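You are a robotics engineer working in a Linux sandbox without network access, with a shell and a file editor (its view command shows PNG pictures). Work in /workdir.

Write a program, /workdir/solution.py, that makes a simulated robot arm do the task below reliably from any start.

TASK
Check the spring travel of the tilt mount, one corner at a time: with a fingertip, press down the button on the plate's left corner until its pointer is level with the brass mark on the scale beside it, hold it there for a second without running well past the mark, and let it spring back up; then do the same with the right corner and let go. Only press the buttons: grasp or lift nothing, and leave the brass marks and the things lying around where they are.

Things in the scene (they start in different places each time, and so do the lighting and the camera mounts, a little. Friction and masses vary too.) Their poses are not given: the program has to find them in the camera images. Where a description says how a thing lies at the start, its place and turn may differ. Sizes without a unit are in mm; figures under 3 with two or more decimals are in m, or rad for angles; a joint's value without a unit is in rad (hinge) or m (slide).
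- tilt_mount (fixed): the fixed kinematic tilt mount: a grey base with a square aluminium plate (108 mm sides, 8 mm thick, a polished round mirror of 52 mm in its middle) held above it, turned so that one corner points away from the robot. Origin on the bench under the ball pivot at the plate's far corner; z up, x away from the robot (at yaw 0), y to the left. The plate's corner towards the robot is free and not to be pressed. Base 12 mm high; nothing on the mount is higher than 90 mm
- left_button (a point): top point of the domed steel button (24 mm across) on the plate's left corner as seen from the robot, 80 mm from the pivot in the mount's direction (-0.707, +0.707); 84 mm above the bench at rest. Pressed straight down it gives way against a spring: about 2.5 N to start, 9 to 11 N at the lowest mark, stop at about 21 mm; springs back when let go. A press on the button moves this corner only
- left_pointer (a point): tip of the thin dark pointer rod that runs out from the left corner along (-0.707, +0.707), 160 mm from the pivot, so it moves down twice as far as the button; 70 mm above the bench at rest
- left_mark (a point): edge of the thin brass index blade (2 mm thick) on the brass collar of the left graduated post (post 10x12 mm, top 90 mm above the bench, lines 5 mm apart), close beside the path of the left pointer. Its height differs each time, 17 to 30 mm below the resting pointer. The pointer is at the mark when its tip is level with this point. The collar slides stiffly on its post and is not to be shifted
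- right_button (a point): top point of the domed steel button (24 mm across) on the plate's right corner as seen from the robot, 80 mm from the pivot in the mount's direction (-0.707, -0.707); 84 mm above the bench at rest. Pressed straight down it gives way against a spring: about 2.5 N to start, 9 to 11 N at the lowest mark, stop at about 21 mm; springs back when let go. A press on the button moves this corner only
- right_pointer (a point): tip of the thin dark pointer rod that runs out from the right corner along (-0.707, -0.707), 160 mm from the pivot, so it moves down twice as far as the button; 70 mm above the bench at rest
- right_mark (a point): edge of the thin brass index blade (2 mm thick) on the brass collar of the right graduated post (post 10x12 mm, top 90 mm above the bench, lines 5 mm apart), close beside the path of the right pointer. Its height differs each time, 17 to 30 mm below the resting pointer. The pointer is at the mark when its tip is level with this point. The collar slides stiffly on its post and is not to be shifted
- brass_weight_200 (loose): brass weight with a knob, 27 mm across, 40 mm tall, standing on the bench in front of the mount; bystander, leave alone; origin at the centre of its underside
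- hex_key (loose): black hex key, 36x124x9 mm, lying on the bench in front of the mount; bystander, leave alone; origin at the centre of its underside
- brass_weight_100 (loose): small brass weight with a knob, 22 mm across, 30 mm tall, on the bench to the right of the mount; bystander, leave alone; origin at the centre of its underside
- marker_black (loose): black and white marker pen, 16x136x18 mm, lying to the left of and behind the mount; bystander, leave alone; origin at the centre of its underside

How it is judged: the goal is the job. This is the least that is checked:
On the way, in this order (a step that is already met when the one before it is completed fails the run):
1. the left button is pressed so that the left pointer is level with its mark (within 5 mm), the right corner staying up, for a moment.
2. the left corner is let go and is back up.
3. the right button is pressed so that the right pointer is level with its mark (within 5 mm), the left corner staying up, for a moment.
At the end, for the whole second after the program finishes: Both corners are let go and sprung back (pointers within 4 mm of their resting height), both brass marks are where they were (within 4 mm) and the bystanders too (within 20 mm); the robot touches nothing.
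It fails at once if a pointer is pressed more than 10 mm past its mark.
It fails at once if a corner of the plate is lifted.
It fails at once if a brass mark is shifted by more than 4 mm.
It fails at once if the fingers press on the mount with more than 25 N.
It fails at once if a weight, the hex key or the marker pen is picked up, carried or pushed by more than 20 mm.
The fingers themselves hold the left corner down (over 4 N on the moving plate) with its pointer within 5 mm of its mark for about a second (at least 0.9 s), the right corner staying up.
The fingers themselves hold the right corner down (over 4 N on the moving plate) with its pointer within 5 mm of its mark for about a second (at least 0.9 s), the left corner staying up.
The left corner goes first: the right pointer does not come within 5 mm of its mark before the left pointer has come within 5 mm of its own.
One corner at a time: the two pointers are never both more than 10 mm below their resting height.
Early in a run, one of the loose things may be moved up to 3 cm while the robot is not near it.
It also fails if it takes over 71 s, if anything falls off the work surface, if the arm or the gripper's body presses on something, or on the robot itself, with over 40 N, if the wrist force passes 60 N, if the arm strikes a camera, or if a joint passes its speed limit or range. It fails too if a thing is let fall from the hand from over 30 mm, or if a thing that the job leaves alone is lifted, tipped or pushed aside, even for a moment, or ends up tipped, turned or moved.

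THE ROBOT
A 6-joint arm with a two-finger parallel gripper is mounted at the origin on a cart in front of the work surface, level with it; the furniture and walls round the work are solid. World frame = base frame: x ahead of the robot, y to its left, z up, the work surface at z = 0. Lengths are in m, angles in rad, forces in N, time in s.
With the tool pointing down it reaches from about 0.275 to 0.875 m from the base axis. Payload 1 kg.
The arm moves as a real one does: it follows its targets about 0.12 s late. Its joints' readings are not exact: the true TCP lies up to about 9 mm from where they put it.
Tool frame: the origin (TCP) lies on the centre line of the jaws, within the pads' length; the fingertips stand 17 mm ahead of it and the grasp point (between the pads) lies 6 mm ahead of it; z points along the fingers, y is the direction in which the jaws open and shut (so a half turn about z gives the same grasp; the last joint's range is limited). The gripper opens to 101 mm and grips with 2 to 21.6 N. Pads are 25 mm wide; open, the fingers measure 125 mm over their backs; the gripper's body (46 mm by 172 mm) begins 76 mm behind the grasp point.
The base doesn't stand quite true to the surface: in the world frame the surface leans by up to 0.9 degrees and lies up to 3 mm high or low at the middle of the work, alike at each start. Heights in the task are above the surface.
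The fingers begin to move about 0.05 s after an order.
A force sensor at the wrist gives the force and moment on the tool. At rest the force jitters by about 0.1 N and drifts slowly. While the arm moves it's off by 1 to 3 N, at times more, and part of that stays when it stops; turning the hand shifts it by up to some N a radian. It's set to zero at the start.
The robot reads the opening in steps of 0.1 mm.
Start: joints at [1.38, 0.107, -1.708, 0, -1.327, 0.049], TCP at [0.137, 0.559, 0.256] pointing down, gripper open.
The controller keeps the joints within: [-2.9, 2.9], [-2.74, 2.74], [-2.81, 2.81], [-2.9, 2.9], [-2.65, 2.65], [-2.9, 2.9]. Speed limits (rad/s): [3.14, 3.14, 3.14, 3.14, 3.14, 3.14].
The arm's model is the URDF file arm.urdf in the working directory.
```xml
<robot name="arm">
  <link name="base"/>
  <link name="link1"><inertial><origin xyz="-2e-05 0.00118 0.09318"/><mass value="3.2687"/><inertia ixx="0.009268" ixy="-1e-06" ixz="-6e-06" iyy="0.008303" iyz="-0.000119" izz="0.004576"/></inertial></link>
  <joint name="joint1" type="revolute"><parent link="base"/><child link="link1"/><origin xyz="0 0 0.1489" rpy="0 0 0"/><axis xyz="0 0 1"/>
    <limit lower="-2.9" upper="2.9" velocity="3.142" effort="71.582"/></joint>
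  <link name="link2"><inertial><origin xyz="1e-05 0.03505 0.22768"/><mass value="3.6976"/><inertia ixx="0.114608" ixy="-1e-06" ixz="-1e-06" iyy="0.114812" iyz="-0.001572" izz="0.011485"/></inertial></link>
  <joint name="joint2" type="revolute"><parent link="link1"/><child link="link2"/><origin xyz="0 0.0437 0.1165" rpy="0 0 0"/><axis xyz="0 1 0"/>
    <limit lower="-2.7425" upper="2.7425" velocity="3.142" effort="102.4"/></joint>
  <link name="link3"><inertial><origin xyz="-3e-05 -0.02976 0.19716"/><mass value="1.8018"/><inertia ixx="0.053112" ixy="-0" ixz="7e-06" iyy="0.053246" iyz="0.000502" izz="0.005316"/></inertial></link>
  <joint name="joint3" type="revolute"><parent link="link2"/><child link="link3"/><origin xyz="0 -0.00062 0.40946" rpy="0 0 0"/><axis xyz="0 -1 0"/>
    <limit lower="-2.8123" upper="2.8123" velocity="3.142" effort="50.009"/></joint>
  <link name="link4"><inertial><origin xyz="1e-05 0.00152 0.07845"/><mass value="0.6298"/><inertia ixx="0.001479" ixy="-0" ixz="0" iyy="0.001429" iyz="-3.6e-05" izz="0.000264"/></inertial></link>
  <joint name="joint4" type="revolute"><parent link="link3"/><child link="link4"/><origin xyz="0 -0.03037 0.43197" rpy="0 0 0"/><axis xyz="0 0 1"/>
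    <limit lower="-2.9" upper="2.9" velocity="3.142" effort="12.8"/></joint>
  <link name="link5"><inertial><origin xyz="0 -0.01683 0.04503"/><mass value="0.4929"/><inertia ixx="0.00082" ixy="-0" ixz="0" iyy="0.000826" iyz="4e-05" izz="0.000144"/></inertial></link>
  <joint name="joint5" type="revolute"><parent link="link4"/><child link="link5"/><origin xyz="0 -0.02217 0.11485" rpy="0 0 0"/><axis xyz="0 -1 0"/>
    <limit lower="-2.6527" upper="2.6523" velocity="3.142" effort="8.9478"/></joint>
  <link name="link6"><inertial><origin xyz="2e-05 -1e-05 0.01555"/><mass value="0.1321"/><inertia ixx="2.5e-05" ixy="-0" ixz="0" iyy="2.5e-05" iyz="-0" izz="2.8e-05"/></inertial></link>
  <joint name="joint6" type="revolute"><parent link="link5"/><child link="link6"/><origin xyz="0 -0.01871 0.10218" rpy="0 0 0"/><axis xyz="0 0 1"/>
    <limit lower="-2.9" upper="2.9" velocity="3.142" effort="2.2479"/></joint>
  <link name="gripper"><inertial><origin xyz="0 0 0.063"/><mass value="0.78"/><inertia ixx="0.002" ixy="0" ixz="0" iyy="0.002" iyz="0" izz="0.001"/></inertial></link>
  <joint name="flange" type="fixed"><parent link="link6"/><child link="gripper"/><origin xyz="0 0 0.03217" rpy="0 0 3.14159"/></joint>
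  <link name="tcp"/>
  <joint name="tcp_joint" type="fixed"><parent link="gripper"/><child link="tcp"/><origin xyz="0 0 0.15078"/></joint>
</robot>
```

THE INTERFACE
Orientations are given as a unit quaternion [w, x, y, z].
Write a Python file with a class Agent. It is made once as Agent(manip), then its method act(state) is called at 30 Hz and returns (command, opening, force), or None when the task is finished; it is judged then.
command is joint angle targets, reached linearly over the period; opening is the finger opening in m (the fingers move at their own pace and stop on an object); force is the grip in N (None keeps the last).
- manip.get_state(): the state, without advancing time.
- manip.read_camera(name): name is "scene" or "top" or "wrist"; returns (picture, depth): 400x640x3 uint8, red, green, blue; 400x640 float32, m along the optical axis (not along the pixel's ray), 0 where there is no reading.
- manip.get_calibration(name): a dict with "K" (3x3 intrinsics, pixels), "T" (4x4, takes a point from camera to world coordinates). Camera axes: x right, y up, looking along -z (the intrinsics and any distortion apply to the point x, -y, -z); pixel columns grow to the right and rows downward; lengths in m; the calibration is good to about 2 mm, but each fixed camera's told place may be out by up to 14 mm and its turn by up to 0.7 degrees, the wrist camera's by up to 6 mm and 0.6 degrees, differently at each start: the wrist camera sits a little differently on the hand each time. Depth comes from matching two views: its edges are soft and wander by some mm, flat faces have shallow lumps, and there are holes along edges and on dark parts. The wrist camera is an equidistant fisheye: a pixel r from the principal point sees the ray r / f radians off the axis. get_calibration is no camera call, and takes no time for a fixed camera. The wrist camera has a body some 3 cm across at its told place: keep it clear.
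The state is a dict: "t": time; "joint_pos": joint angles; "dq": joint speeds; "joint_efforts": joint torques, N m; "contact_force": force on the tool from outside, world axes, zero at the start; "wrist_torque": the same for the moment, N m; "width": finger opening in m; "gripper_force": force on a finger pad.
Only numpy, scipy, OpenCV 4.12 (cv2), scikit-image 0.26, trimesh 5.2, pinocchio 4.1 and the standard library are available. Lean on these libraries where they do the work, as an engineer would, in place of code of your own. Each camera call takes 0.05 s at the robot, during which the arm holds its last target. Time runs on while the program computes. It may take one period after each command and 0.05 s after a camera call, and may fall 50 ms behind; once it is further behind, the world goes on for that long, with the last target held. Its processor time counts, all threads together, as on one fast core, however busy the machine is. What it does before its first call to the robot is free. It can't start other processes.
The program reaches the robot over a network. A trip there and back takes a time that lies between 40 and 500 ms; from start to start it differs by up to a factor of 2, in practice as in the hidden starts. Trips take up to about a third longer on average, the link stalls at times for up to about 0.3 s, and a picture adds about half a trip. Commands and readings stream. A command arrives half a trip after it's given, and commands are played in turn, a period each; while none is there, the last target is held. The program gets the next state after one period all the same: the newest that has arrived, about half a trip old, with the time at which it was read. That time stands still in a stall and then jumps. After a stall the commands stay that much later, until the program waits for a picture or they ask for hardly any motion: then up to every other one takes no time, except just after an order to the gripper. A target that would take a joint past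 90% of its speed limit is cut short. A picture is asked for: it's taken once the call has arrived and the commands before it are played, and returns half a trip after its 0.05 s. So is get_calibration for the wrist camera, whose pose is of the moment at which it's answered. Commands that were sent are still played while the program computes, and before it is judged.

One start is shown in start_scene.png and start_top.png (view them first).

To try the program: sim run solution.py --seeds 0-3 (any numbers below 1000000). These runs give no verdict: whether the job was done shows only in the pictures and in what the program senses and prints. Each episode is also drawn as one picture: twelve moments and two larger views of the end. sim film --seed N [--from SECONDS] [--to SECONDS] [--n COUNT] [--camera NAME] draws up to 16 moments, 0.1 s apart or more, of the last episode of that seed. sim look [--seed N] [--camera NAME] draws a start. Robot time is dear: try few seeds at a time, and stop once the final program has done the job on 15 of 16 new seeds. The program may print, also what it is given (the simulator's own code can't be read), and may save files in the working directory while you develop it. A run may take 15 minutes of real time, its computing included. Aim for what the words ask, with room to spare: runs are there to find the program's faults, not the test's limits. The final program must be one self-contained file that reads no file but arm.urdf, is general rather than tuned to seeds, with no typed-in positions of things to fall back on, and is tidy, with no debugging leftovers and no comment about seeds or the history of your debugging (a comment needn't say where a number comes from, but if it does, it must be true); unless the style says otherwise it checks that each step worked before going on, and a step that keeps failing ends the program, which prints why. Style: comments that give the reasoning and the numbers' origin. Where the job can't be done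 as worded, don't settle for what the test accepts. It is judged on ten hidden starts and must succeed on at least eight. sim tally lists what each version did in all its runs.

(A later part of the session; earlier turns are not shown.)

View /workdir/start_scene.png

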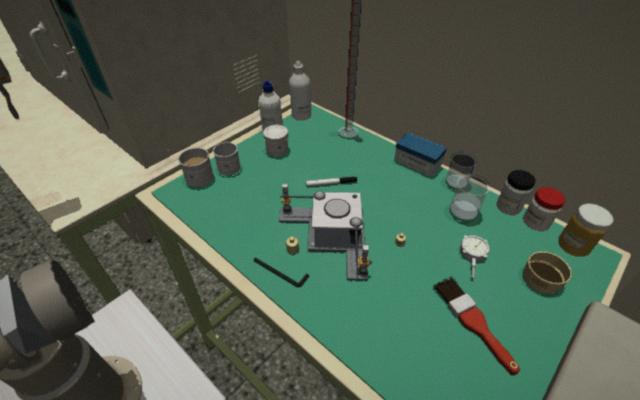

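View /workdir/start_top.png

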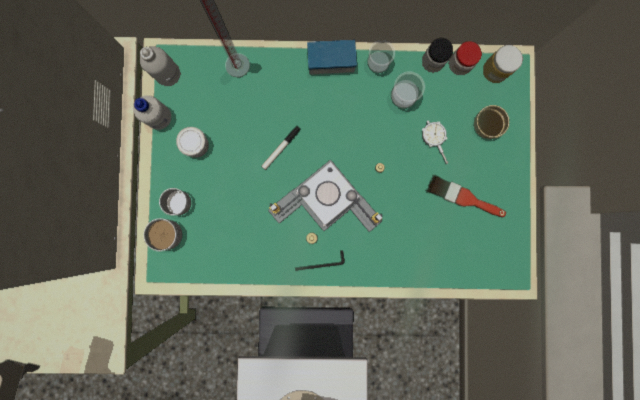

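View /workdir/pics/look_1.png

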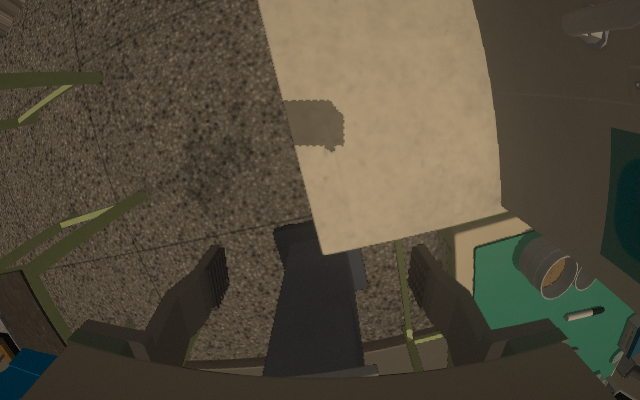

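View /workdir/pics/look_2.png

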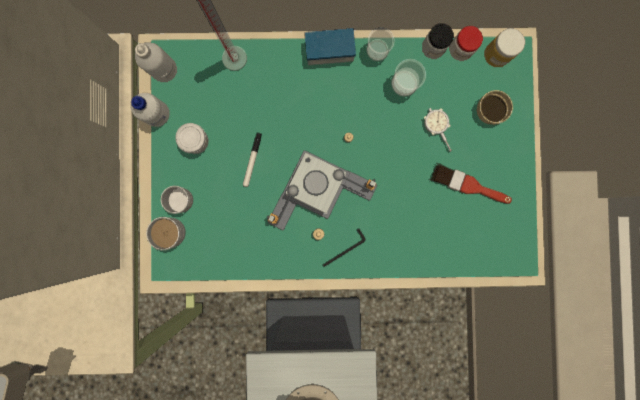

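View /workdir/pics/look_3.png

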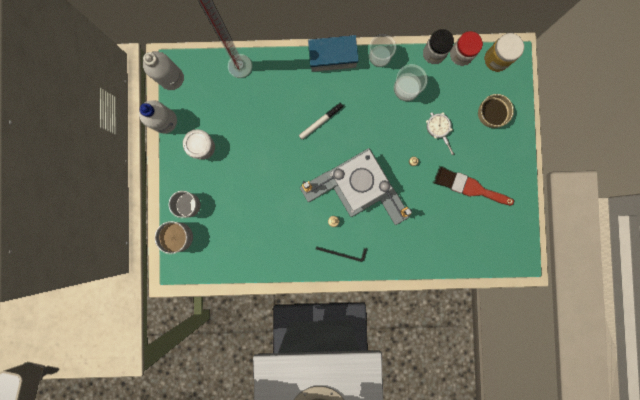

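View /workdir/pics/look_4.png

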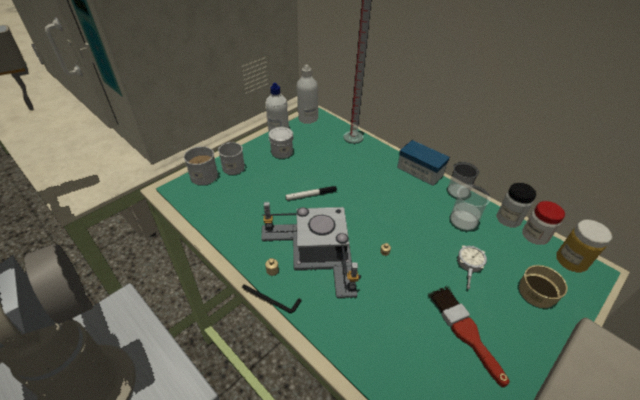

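```bash
cd /workdir; mkdir -p dev data; cat > dev/dump.py <<'E'
import numpy as np, pickle, time
class Agent:
    def __init__(s,m): s.m=m
    def act(s,st):
        d={'st':st}
        for n in ['top','scene','wrist']:
            d[n]=s.m.read_camera(n)+(s.m.get_calibration(n),)
            print(n,d[n][2], s.m.get_state()['t'])
        print(st)
        pickle.dump(d,open('/workdir/data/start_%d.pkl'%(time.time()*1000),'wb'))
        return None
E
sim run dev/dump.py --seeds 0-1; ls data
```

```text
seed 0: ran (1.82 s, 0.07 s of it while the program computed)
  peaks (forces smoothed over 0.04 s; joint_speed as a share of its limit): {'wrist_N': 0.33, 'joint_speed': 0.0}
  printed:
    top {'K': array([[561.388096  ,   0.        , 321.63580123],
           [  0.        , 561.388096  , 195.76797814],
           [  0.        ,   0.        ,   1.        ]]), 'T': array([[-0.00301781,  0.99735221, -0.07265987,  0.46516947],
           [-0.9999944 , -0.00290452,  0.00166478, -0.00601374],
           [ 0.00144933,  0.07266449,  0.99735539,  1.39548336],
           [ 0.        ,  0.        ,  0.        ,  1.        ]])} 0.1667
    scene {'K': array([[389.40415441,   0.        , 319.90309457],
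           [  0.        , 389.40415441, 202.14086144],
           [  0.        ,   0.        ,   1.        ]]), 'T': array([[ 0.66213568,  0.53356263, -0.52620078,  0.07566214],
           [-0.74911689,  0.45252823, -0.48377896, -0.45891541],
           [-0.02000566,  0.71451321,  0.69933587,  0.68603846],
           [ 0.        ,  0.        ,  0.        ,  1.        ]])} 0.2667
    wrist {'K': array([[309.70691629,   0.        , 319.06120332],
           [  0.        , 309.70691629, 200.14120864],
           [  0.        ,   0.        ,   1.        ]]), 'T': array([[ 0.97124346,  0.22571428,  0.07575749,  0.15255189],
           [-0.23808202,  0.92308787,  0.30203598,  0.63867903],
           [-0.00175698, -0.31138697,  0.95028157,  0.3798522 ],
           [ 0.        ,  0.        ,  0.        ,  1.        ]])} 0.5083
    {'t': 0.0, 'joint_pos': array([ 1.37975107,  0.11624615, -1.70748735,  0.00240381, -1.32755099,
            0.04898052]), 'dq': array([ 0.00252769,  0.00142416, -0.00654445,  0.00182846, -0.00479273,
           -0.00018633]), 'joint_efforts': array([ 2.55399687e-01, -1.64693970e+01,  1.42727668e+01, -5.39602855e-01,
           -6.12167653e-02,  1.11995519e-03]), 'contact_force': array([0., 0., 0.]), 'wrist_torque': array([-5.88790292e-05, -8.28446752e-04,  5.01136056e-04]), 'gripper_force': 0.0, 'width': 0.10069700000000001}
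seed 1: ran (1.87 s, 0.16 s of it while the program computed)
  peaks (forces smoothed over 0.04 s; joint_speed as a share of its limit): {'wrist_N': 0.33, 'joint_speed': 0.0}
  printed:
    top {'K': array([[561.388096  ,   0.        , 321.63580123],
           [  0.        , 561.388096  , 195.76797814],
           [  0.        ,   0.        ,   1.        ]]), 'T': array([[-1.90325633e-02,  9.98625967e-01, -4.88256062e-02,
             4.55216316e-01],
           [-9.99818395e-01, -1.89625075e-02,  1.89766127e-03,
            -1.36914857e-02],
           [ 9.69197897e-04,  4.88528566e-02,  9.98805516e-01,
             1.38450096e+00],
           [ 0.00000000e+00,  0.00000000e+00,  0.00000000e+00,
             1.00000000e+00]])} 0.2417
    scene {'K': array([[389.40415441,   0.        , 319.90309457],
           [  0.        , 389.40415441, 202.14086144],
           [  0.        ,   0.        ,   1.        ]]), 'T': array([[ 0.67046815,  0.50864416, -0.54014218,  0.09536746],
           [-0.74191564,  0.46532398, -0.48273675, -0.43819692],
           [ 0.00579988,  0.72439955,  0.68935597,  0.68132975],
           [ 0.        ,  0.        ,  0.        ,  1.        ]])} 0.375
    wrist {'K': array([[309.70691629,   0.        , 319.06120332],
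           [  0.        , 309.70691629, 200.14120864],
           [  0.        ,   0.        ,   1.        ]]), 'T': array([[ 0.97124811,  0.22564035,  0.07591801,  0.15250231],
           [-0.23806257,  0.9229569 ,  0.30245129,  0.63862958],
           [-0.00182384, -0.31182848,  0.95013666,  0.37958735],
           [ 0.        ,  0.        ,  0.        ,  1.        ]])} 0.55
    {'t': 0.0, 'joint_pos': array([ 1.37976242,  0.11625654, -1.70750317,  0.00239252, -1.32754779,
            0.04901052]), 'dq': array([ 0.00110935,  0.00242399, -0.00624194,  0.00259672, -0.00084594,
            0.00160328]), 'joint_efforts': array([ 2.56176236e-01, -1.64740928e+01,  1.42745391e+01, -5.39071051e-01,
           -5.72596441e-02,  3.02228798e-03]), 'contact_force': array([0., 0., 0.]), 'wrist_torque': array([0.00960217, 0.00640108, 0.0036182 ]), 'gripper_force': 0.0, 'width': 0.10069700000000001}
2 run
start_1799222706026.pkl
start_1799222707651.pkl
```

```bash
cd /workdir; cat > dev/common.py <<'E'
import numpy as np, pinocchio as pin, cv2, pickle, glob
np.set_printoptions(precision=4,suppress=True,linewidth=150)
M=pin.buildModelFromUrdf('/workdir/arm.urdf'); D=M.createData(); F=M.getFrameId('tcp')
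def fk(q):
    pin.framesForwardKinematics(M,D,np.array(q)); return D.oMf[F].homogeneous.copy()
def cloud(depth,cal,fish=False):
    K=cal['K'];v,u=np.mgrid[:400,:640]
    x=(u-K[0,2])/K[0,0];y=(v-K[1,2])/K[1,1]
    if fish:
        r=np.hypot(x,y)+1e-9; s=np.tan(np.minimum(r,1.5))/r; x=x*s;y=y*s
    P=np.dstack([x*depth,-y*depth,-depth])
    return P@cal['T'][:3,:3].T+cal['T'][:3,3]
def colz(z,lo,hi,valid):
    c=cv2.applyColorMap((np.clip((z-lo)/(hi-lo),0,1)*255).astype(np.uint8),cv2.COLORMAP_TURBO); c[~valid]=0; return c
E
cat > dev/a.py <<'E'
from common import *
rows=[]
for f in sorted(glob.glob('../data/start_*')):
    d=pickle.load(open(f,'rb'))
    T=fk(d['st']['joint_pos']);print(T); print(np.linalg.inv(T)@d['wrist'][2]['T'])
    im,de,c=d['top'];P=cloud(de,c)
    sl=np.s_[130:270,250:410]
    a=np.hstack([im[sl][...,::-1],colz(P[...,2],-.02,.1,de>0)[sl]])
    im,de,c=d['scene'];P=cloud(de,c)
    sl=np.s_[160:300,240:400]
    a=np.hstack([a,im[sl][...,::-1],colz(P[...,2],-.02,.1,de>0)[sl]])
    rows.append(a)
    print(P[160:300,240:400][::40,::40].reshape(-1,3))
cv2.imwrite('../pics/a.png',cv2.resize(np.vstack(rows),None,fx=3,fy=3,interpolation=cv2.INTER_NEAREST))
im,de,c=d['wrist']
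cv2.imwrite('../pics/b.png',np.hstack([im[...,::-1],colz(de,0,.4,de>0)]))
E
cd dev; python3 a.py
```

View /workdir/pics/a.png

View /workdir/pics/b.png

```text
[[ 0.2383  0.9712 -0.0041  0.136 ]
 [ 0.9711 -0.2383 -0.0091  0.5585]
 [-0.0098 -0.0018 -1.      0.25  ]
 [ 0.      0.      0.      1.    ]]
[[ 0.0003  0.9532  0.3025  0.0805]
 [ 1.     -0.0002 -0.0001 -0.0033]
 [-0.      0.3025 -0.9532 -0.1303]
 [ 0.      0.      0.      1.    ]]
[[ 0.6028  0.3217  0.0026]
 [ 0.6771  0.2349  0.0056]
 [ 0.7539  0.1513  0.0055]
 [ 0.8283  0.0658  0.0078]
 [ 0.498   0.195  -0.0006]
 [ 0.5623  0.1145  0.006 ]
 [ 0.5715 -0.0129  0.0805]
 [ 0.7017 -0.0331  0.0029]
 [ 0.4123  0.091  -0.0016]
 [ 0.4751  0.0239 -0.0029]
 [ 0.5258 -0.0547  0.0151]
 [ 0.5602 -0.1383  0.0508]
 [ 0.3418  0.0057 -0.003 ]
 [ 0.3982 -0.0567 -0.0024]
 [ 0.45   -0.1232  0.0068]
 [ 0.512  -0.1809 -0.0031]]
[[ 0.2383  0.9712 -0.0041  0.136 ]
 [ 0.9711 -0.2383 -0.0091  0.5585]
 [-0.0098 -0.0019 -1.      0.25  ]
 [ 0.      0.      0.      1.    ]]
[[ 0.0002  0.9533  0.3021  0.0806]
 [ 1.     -0.0002 -0.0002 -0.0033]
 [-0.0001  0.3021 -0.9533 -0.1306]
 [ 0.      0.      0.      1.    ]]
[[ 0.5631  0.2878  0.0139]
 [ 0.6366  0.2036  0.0122]
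 [ 0.7071  0.1168  0.0137]
 [ 0.7775  0.0315  0.0144]
 [ 0.4587  0.1645  0.0126]
 [ 0.5228  0.0868  0.014 ]
 [ 0.5343 -0.0377  0.0835]
 [ 0.5901 -0.1066  0.0854]
 [ 0.3751  0.0661  0.0096]
 [ 0.434  -0.0036  0.0102]
 [ 0.4913 -0.0739  0.0126]
 [ 0.5159 -0.1647  0.0605]
 [ 0.3073 -0.0121  0.0015]
 [ 0.3594 -0.0797  0.0082]
 [ 0.4142 -0.1418  0.0067]
 [ 0.4671 -0.2051  0.0084]]
```

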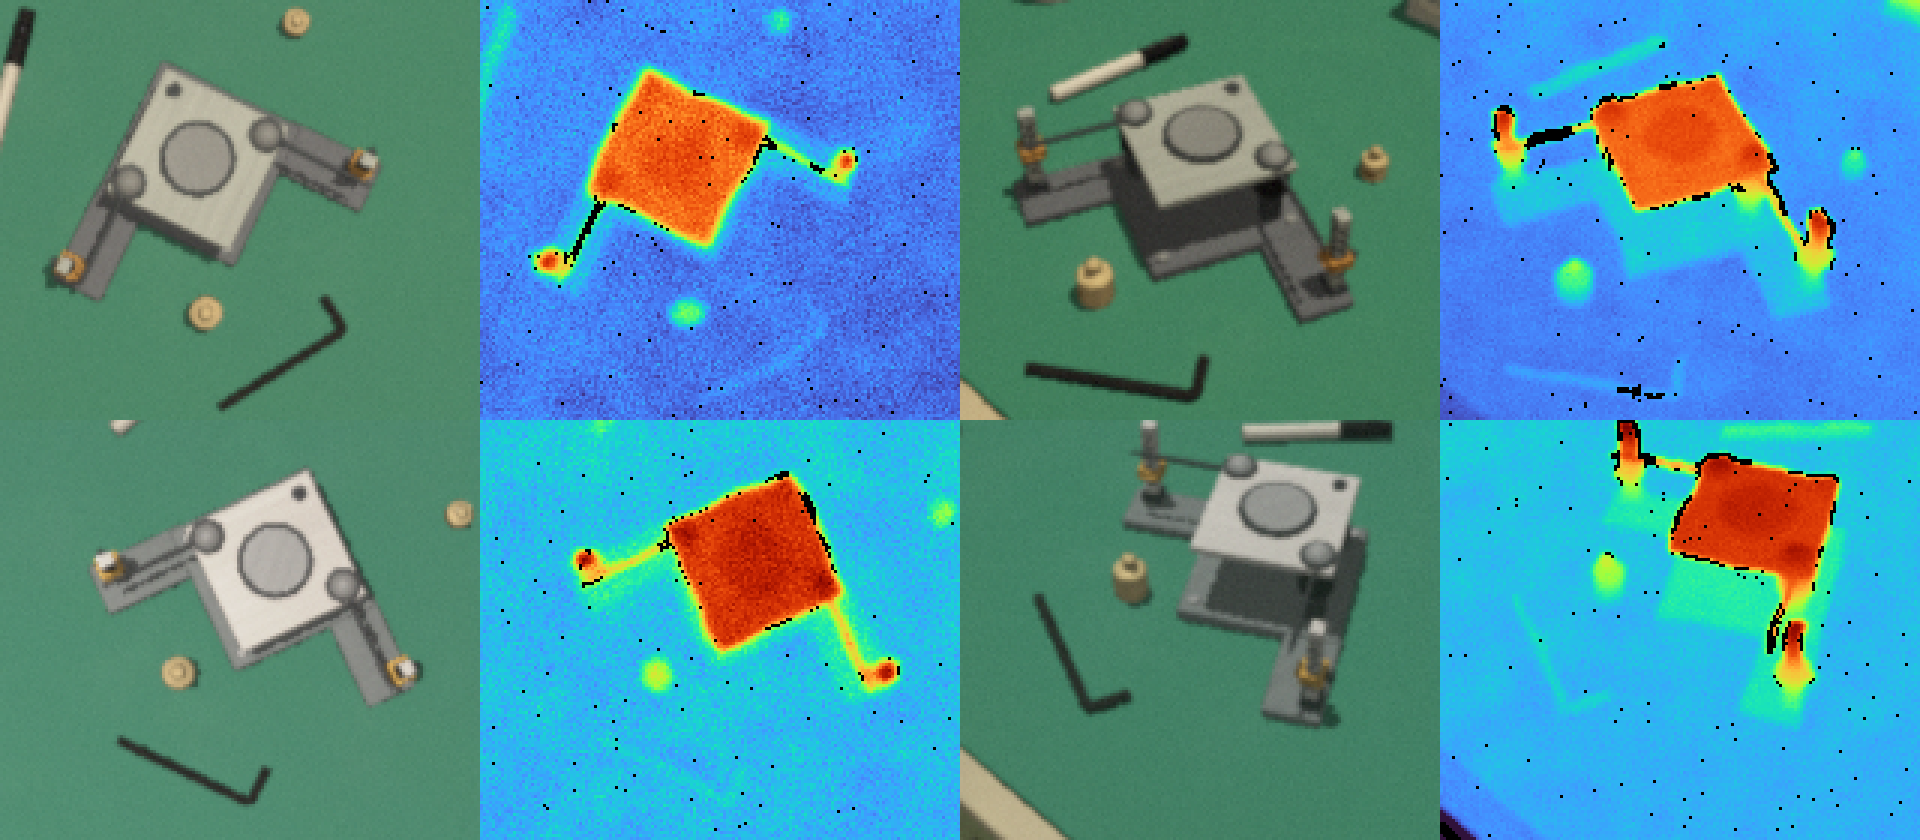

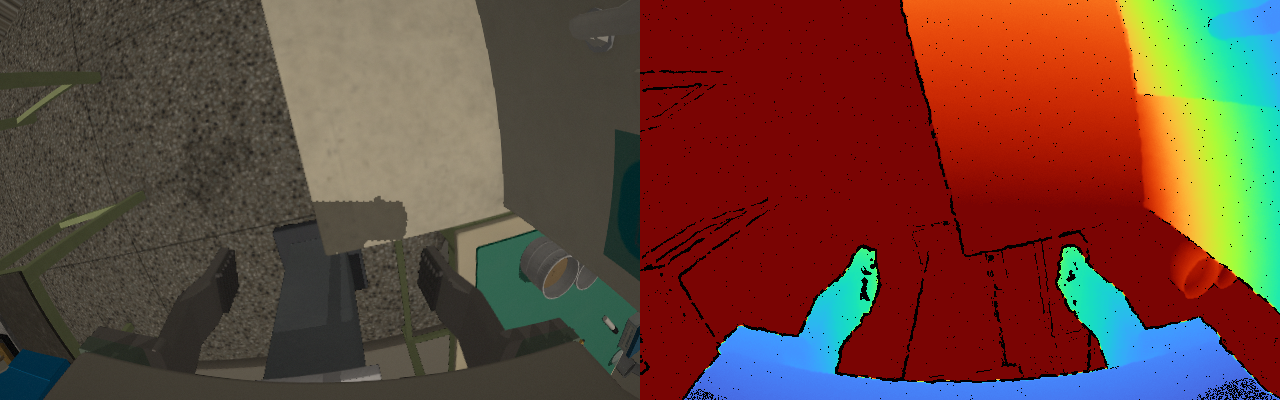

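```bash
cd /workdir/dev; cat > a.py <<'E'
from common import *
d=pickle.load(open(sorted(glob.glob('../data/start_*'))[0],'rb'))
H=np.full((400,500),-1.)
for n in ['top','scene','wrist']:
    im,de,c=d[n];P=cloud(de,c,n=='wrist')[de>(0.2 if n=='wrist' else 0)]
    r=((1.2-P[:,0])/.004).astype(int);cc=((1-P[:,1])/.004).astype(int)
    k=(r>=0)&(r<400)&(cc>=0)&(cc<500)
    np.maximum.at(H,(r[k],cc[k]),P[k,2])
im=cv2.resize(colz(H,-.05,.5,H>-.5),None,fx=2,fy=2,interpolation=0)
for x in np.arange(-.2,1.2,.2):
    r=int((1.2-x)/.002);cv2.line(im,(0,r),(1000,r),(90,90,90));cv2.putText(im,'%.1f'%x,(0,r),0,.5,(255,255,255))
for y in np.arange(-.8,1,.2):
    r=int((1-y)/.002);cv2.line(im,(r,0),(r,800),(90,90,90));cv2.putText(im,'%.1f'%y,(r,15),0,.5,(255,255,255))
cv2.imwrite('../pics/a.png',im)
E
python3 a.py
```

View /workdir/pics/a.png

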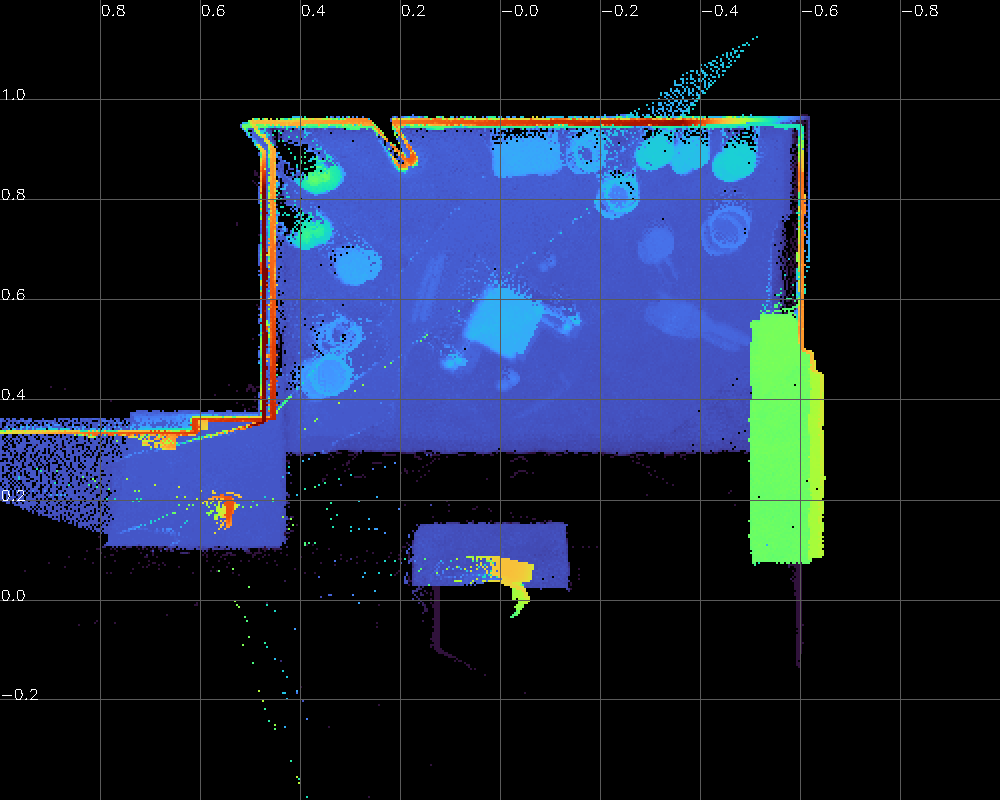

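```bash
cd /workdir; cat > dev/base.py <<'E'
import numpy as np, cv2, pinocchio as pin, pickle, time
from scipy import ndimage as ndi
from scipy.spatial.transform import Rotation as Rot
DT=1/30
class Arm:
    def __init__(s):
        s.M=pin.buildModelFromUrdf('arm.urdf'); s.D=s.M.createData(); s.F=s.M.getFrameId('tcp')
    def fk(s,q):
        pin.framesForwardKinematics(s.M,s.D,q); return s.D.oMf[s.F].homogeneous.copy()
    def ik(s,T,q):
        q=q.copy()
        for i in range(60):
            C=s.fk(q); e=np.r_[T[:3,3]-C[:3,3],pin.log3(T[:3,:3]@C[:3,:3].T)]
            if abs(e).max()<1e-6: break
            J=pin.computeFrameJacobian(s.M,s.D,q,s.F,pin.LOCAL_WORLD_ALIGNED)
            d=np.linalg.solve(J.T@J+1e-6*np.eye(6),J.T@e); q+=d*min(1,.3/abs(d).max())
        return q
def down(p,a,tilt=0):
    T=np.eye(4);c,s=np.cos(a),np.sin(a)
    T[:3,:3]=np.array([[c,s,0],[s,-c,0],[0,0,-1]])@Rot.from_euler('y',tilt).as_matrix();T[:3,3]=p;return T
def cloud(depth,cal):
    K=cal['K'];v,u=np.mgrid[:400,:640]
    x=(u-K[0,2])/K[0,0];y=(v-K[1,2])/K[1,1]
    return np.dstack([x*depth,-y*depth,-depth])@cal['T'][:3,:3].T+cal['T'][:3,3]
def coarse(de,cal):
    P=cloud(de,cal);z=P[...,2]
    roi=(de>0)&(abs(P[...,0]-.56)<.25)&(abs(P[...,1])<.25)
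    z0=np.median(z[roi]);m=roi&(z-z0>.05)&(z-z0<.11)
    m=cv2.morphologyEx(m.astype(np.uint8),cv2.MORPH_CLOSE,np.ones((3,3)));m=cv2.morphologyEx(m,cv2.MORPH_OPEN,np.ones((7,7)))
    L,n=ndi.label(m);k=1+np.argmax(np.bincount(L.ravel())[1:]);p=P[(L==k)&(de>0)]
    (cx,cy),wh,a=cv2.minAreaRect(p[:,:2].astype(np.float32));yaw=np.radians(a%90-45)
    print('coarse',cx,cy,wh,np.degrees(yaw),z0,np.median(p[:,2]))
    return np.array([cx,cy,0])+.0566*np.array([np.cos(yaw),np.sin(yaw),0]),yaw
class Base:
    def __init__(s,m):
        s.m=m;s.arm=Arm();s.g=None;s.open=0.;s.log=[];s.shots=[]
    def act(s,st):
        s.st=st
        if s.g is None: s.q=st['joint_pos'].copy();s.g=s.run()
        try: next(s.g)
        except StopIteration:
            pickle.dump(dict(shots=s.shots,log=s.log),open('/workdir/data/%s_%d.pkl'%(s.name,time.time()*1000),'wb'));return None
        s.log.append((st,s.q.copy()))
        return s.q.copy(),s.open,20.
    def wait(s,t):
        for i in range(int(t/DT)): yield
    def movej(s,q,v=1.):
        q0=s.q.copy();n=int(max(.5,1.875*max(abs(q-q0)/np.array([1,1,1,1.5,1.5,2.2]))/v)/DT)
        for i in range(1,n+1):
            t=i/n;s.q=q0+(q-q0)*t**3*(10-15*t+6*t*t);yield
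    def go(s,p,a,tilt=0):
        az=np.arctan2(p[1],p[0]);q=s.q.copy();q[0]=az;q[5]=-(a-az)
        q=s.arm.ik(down(p,a,tilt),q);print(q.round(2));assert abs(q[5])<2.88
        yield from s.movej(q)
    def shot(s,name,cam='wrist'):
        yield from s.wait(.5)
        im,de=s.m.read_camera(cam);c=s.m.get_calibration(cam);s.shots.append((name,im,de,c,s.m.get_state(),s.q.copy()))
E
cat dev/base.py > dev/ex1.py; cat >> dev/ex1.py <<'E'
class Agent(Base):
    name='ex1'
    def run(s):
        im,de=s.m.read_camera('top');c=s.m.get_calibration('top');O,yaw=coarse(de,c);s.shots.append(('top',im,de,c,(O,yaw),None))
        d=lambda a:np.array([np.cos(a),np.sin(a),0]);Z=np.array([0,0,1.])
        u,v=d(yaw+.75*np.pi),d(yaw-.75*np.pi)
        yield from s.go(np.array([.09,.37,.27]),1.33)
        yield from s.go(np.array([.38,.0,.27]),0)
        yield from s.go(O+.07*(u+v)+.17*Z,0); yield from s.shot('over')
        yield from s.go(O+.11*(u+v)+.135*Z,0); yield from s.shot('front')
        for a,b,sg in((u,v,1),(v,u,-1)):
            yield from s.go(O+.08*a+.13*Z,yaw); yield from s.shot('hover0')
            yield from s.go(O+.08*a+.13*Z,yaw-sg*1.57); yield from s.shot('hover90')
            yield from s.go(O+.08*a+.13*Z,np.clip(yaw-sg*2.36,-2.55,2.55)); yield from s.shot('hover135')
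            yield from s.go(O+.15*a+.0*b+.135*Z,np.clip(yaw-sg*2.36,-2.4,2.4),-.45); yield from s.shot('tilt')
            yield from s.go(O+.15*a+.02*b+.15*Z,yaw); yield from s.shot('x')
E
sim run dev/ex1.py --seeds 0
```

```text
seed 0: ran (23.9 s)
  peaks (forces smoothed over 0.04 s; joint_speed as a share of its limit): {'wrist_N': 3.08, 'joint_speed': 0.7}
  printed:
    coarse 0.6078697443008423 -0.054586514830589294 (0.11020423471927643, 0.11058490723371506) -21.931215286254883 0.011424702709788681 0.08559893292204346
    [ 1.41 -0.4  -2.13 -0.   -1.41  0.08]
    [ 0.07 -0.4  -2.13 -0.   -1.41  0.07]
    [-0.02  0.16 -1.81 -0.   -1.17 -0.02]
    [ 0.02  0.08 -1.98 -0.   -1.09  0.02]
    [ 0.04  0.34 -1.68 -0.   -1.12  0.42]
    [ 0.04  0.34 -1.68 -0.   -1.12  1.99]
    [ 0.04  0.34 -1.68 -0.   -1.12  2.59]
    [ 0.01  0.1  -1.98  0.43 -0.77  2.14]
    [ 0.14  0.22 -1.79  0.   -1.14  0.52]
    [-0.13  0.26 -1.77 -0.   -1.11  0.25]
    [-0.13  0.26 -1.77 -0.   -1.11 -1.32]
    [-0.13  0.26 -1.77 -0.   -1.11 -2.11]
    [ 0.    0.01 -2.14 -0.55 -0.88 -1.64]
    [-0.17  0.08 -1.94  0.   -1.12  0.21]
seed 0 drawn, picture: /workdir/pics/film_3_0.png
1 run
```

```bash
cd /workdir/dev; cat > a.py <<'E'
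from common import *
d=pickle.load(open(sorted(glob.glob('../data/ex1_*'))[-1],'rb'))
ims=[]
for n,im,de,c,st,q in d['shots'][1:]:
    im=im[...,::-1].copy();cv2.putText(im,n,(5,20),0,.7,(255,255,255));ims.append(im)
cv2.imwrite('../pics/a.png',np.vstack([np.hstack(ims[i:i+3]) for i in range(0,12,3)]))
E
python3 a.py
```

View /workdir/pics/a.png

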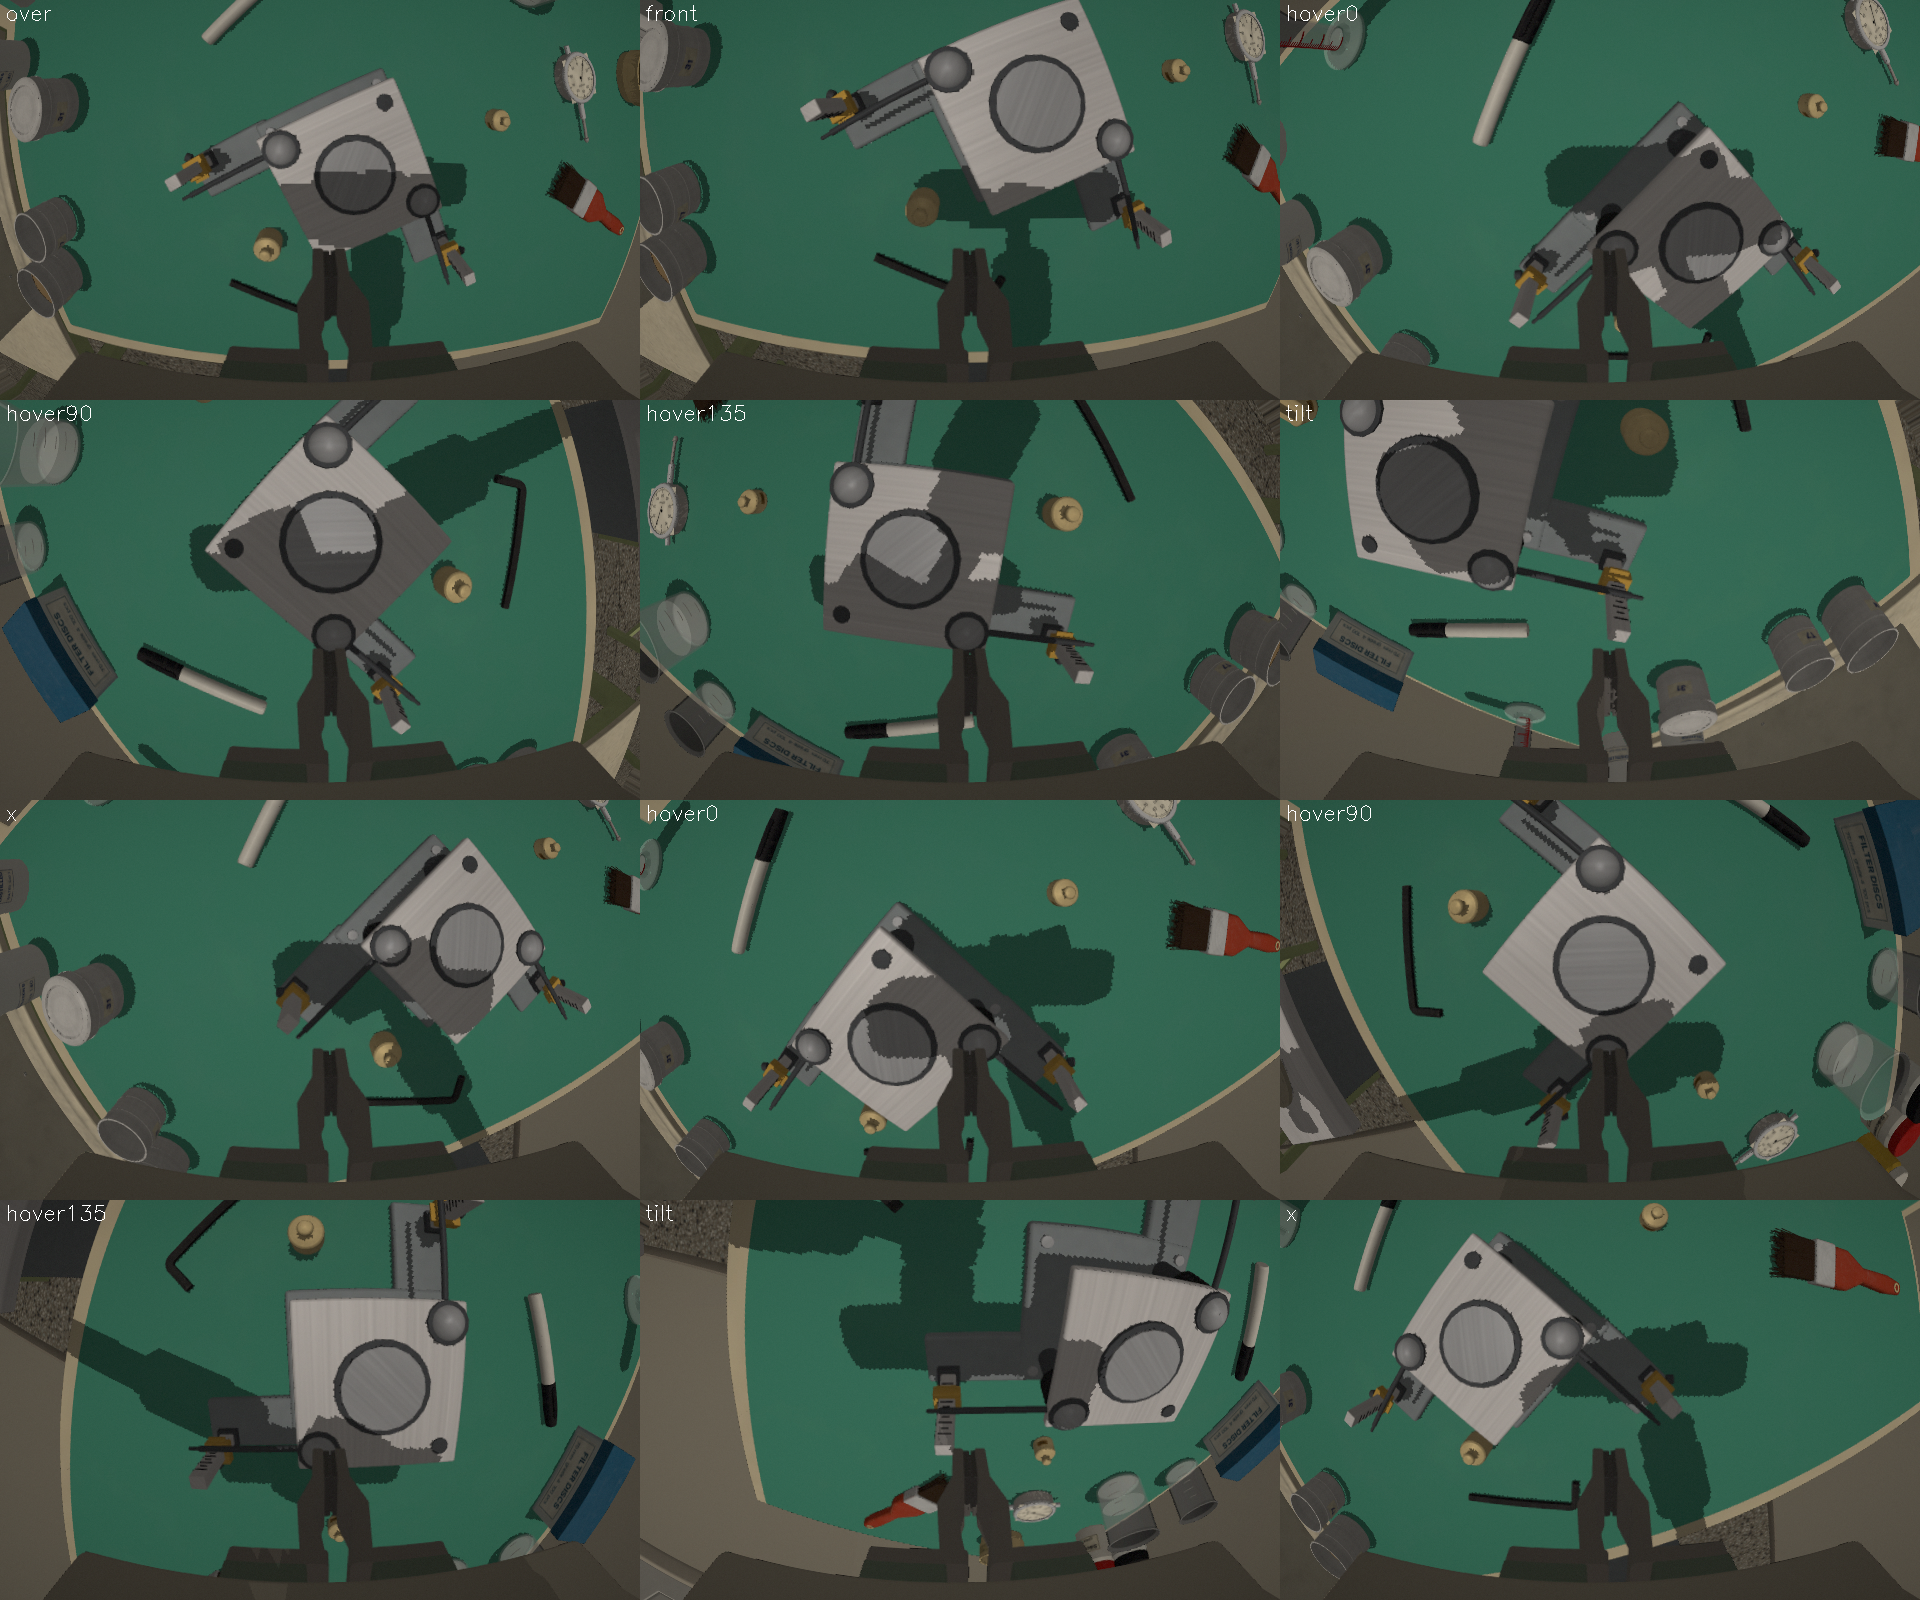

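```bash
cd /workdir/dev; cat > a.py <<'E'
from common import *
d=pickle.load(open(sorted(glob.glob('../data/ex1_*'))[-1],'rb'))
S=d['shots'][1:]
rows=[]
for i,(cx,cy) in [(1,(195,105)),(1,(500,220)),(4,(425,248)),(5,(335,190)),(10,(305,205)),(9,(215,255)),(2,(250,285)),(7,(420,280))]:
    n,im,de,c,st,q=S[i];P=cloud(de,c,True)
    sl=np.s_[cy-48:cy+48,cx-40:cx+40]
    a=np.clip(im[sl][...,::-1]*1.6,0,255).astype(np.uint8)
    rows.append(np.hstack([cv2.resize(a,None,fx=6,fy=6,interpolation=cv2.INTER_CUBIC),cv2.resize(colz(P[...,2],0,.1,de>0)[sl],None,fx=6,fy=6,interpolation=0)]))
cv2.imwrite('../pics/a.png',np.vstack([np.hstack(rows[i:i+2]) for i in range(0,4,2)]))
cv2.imwrite('../pics/b.png',np.vstack([np.hstack(rows[i:i+2]) for i in range(4,8,2)]))
E
python3 a.py
```

View /workdir/pics/a.png

View /workdir/pics/b.png

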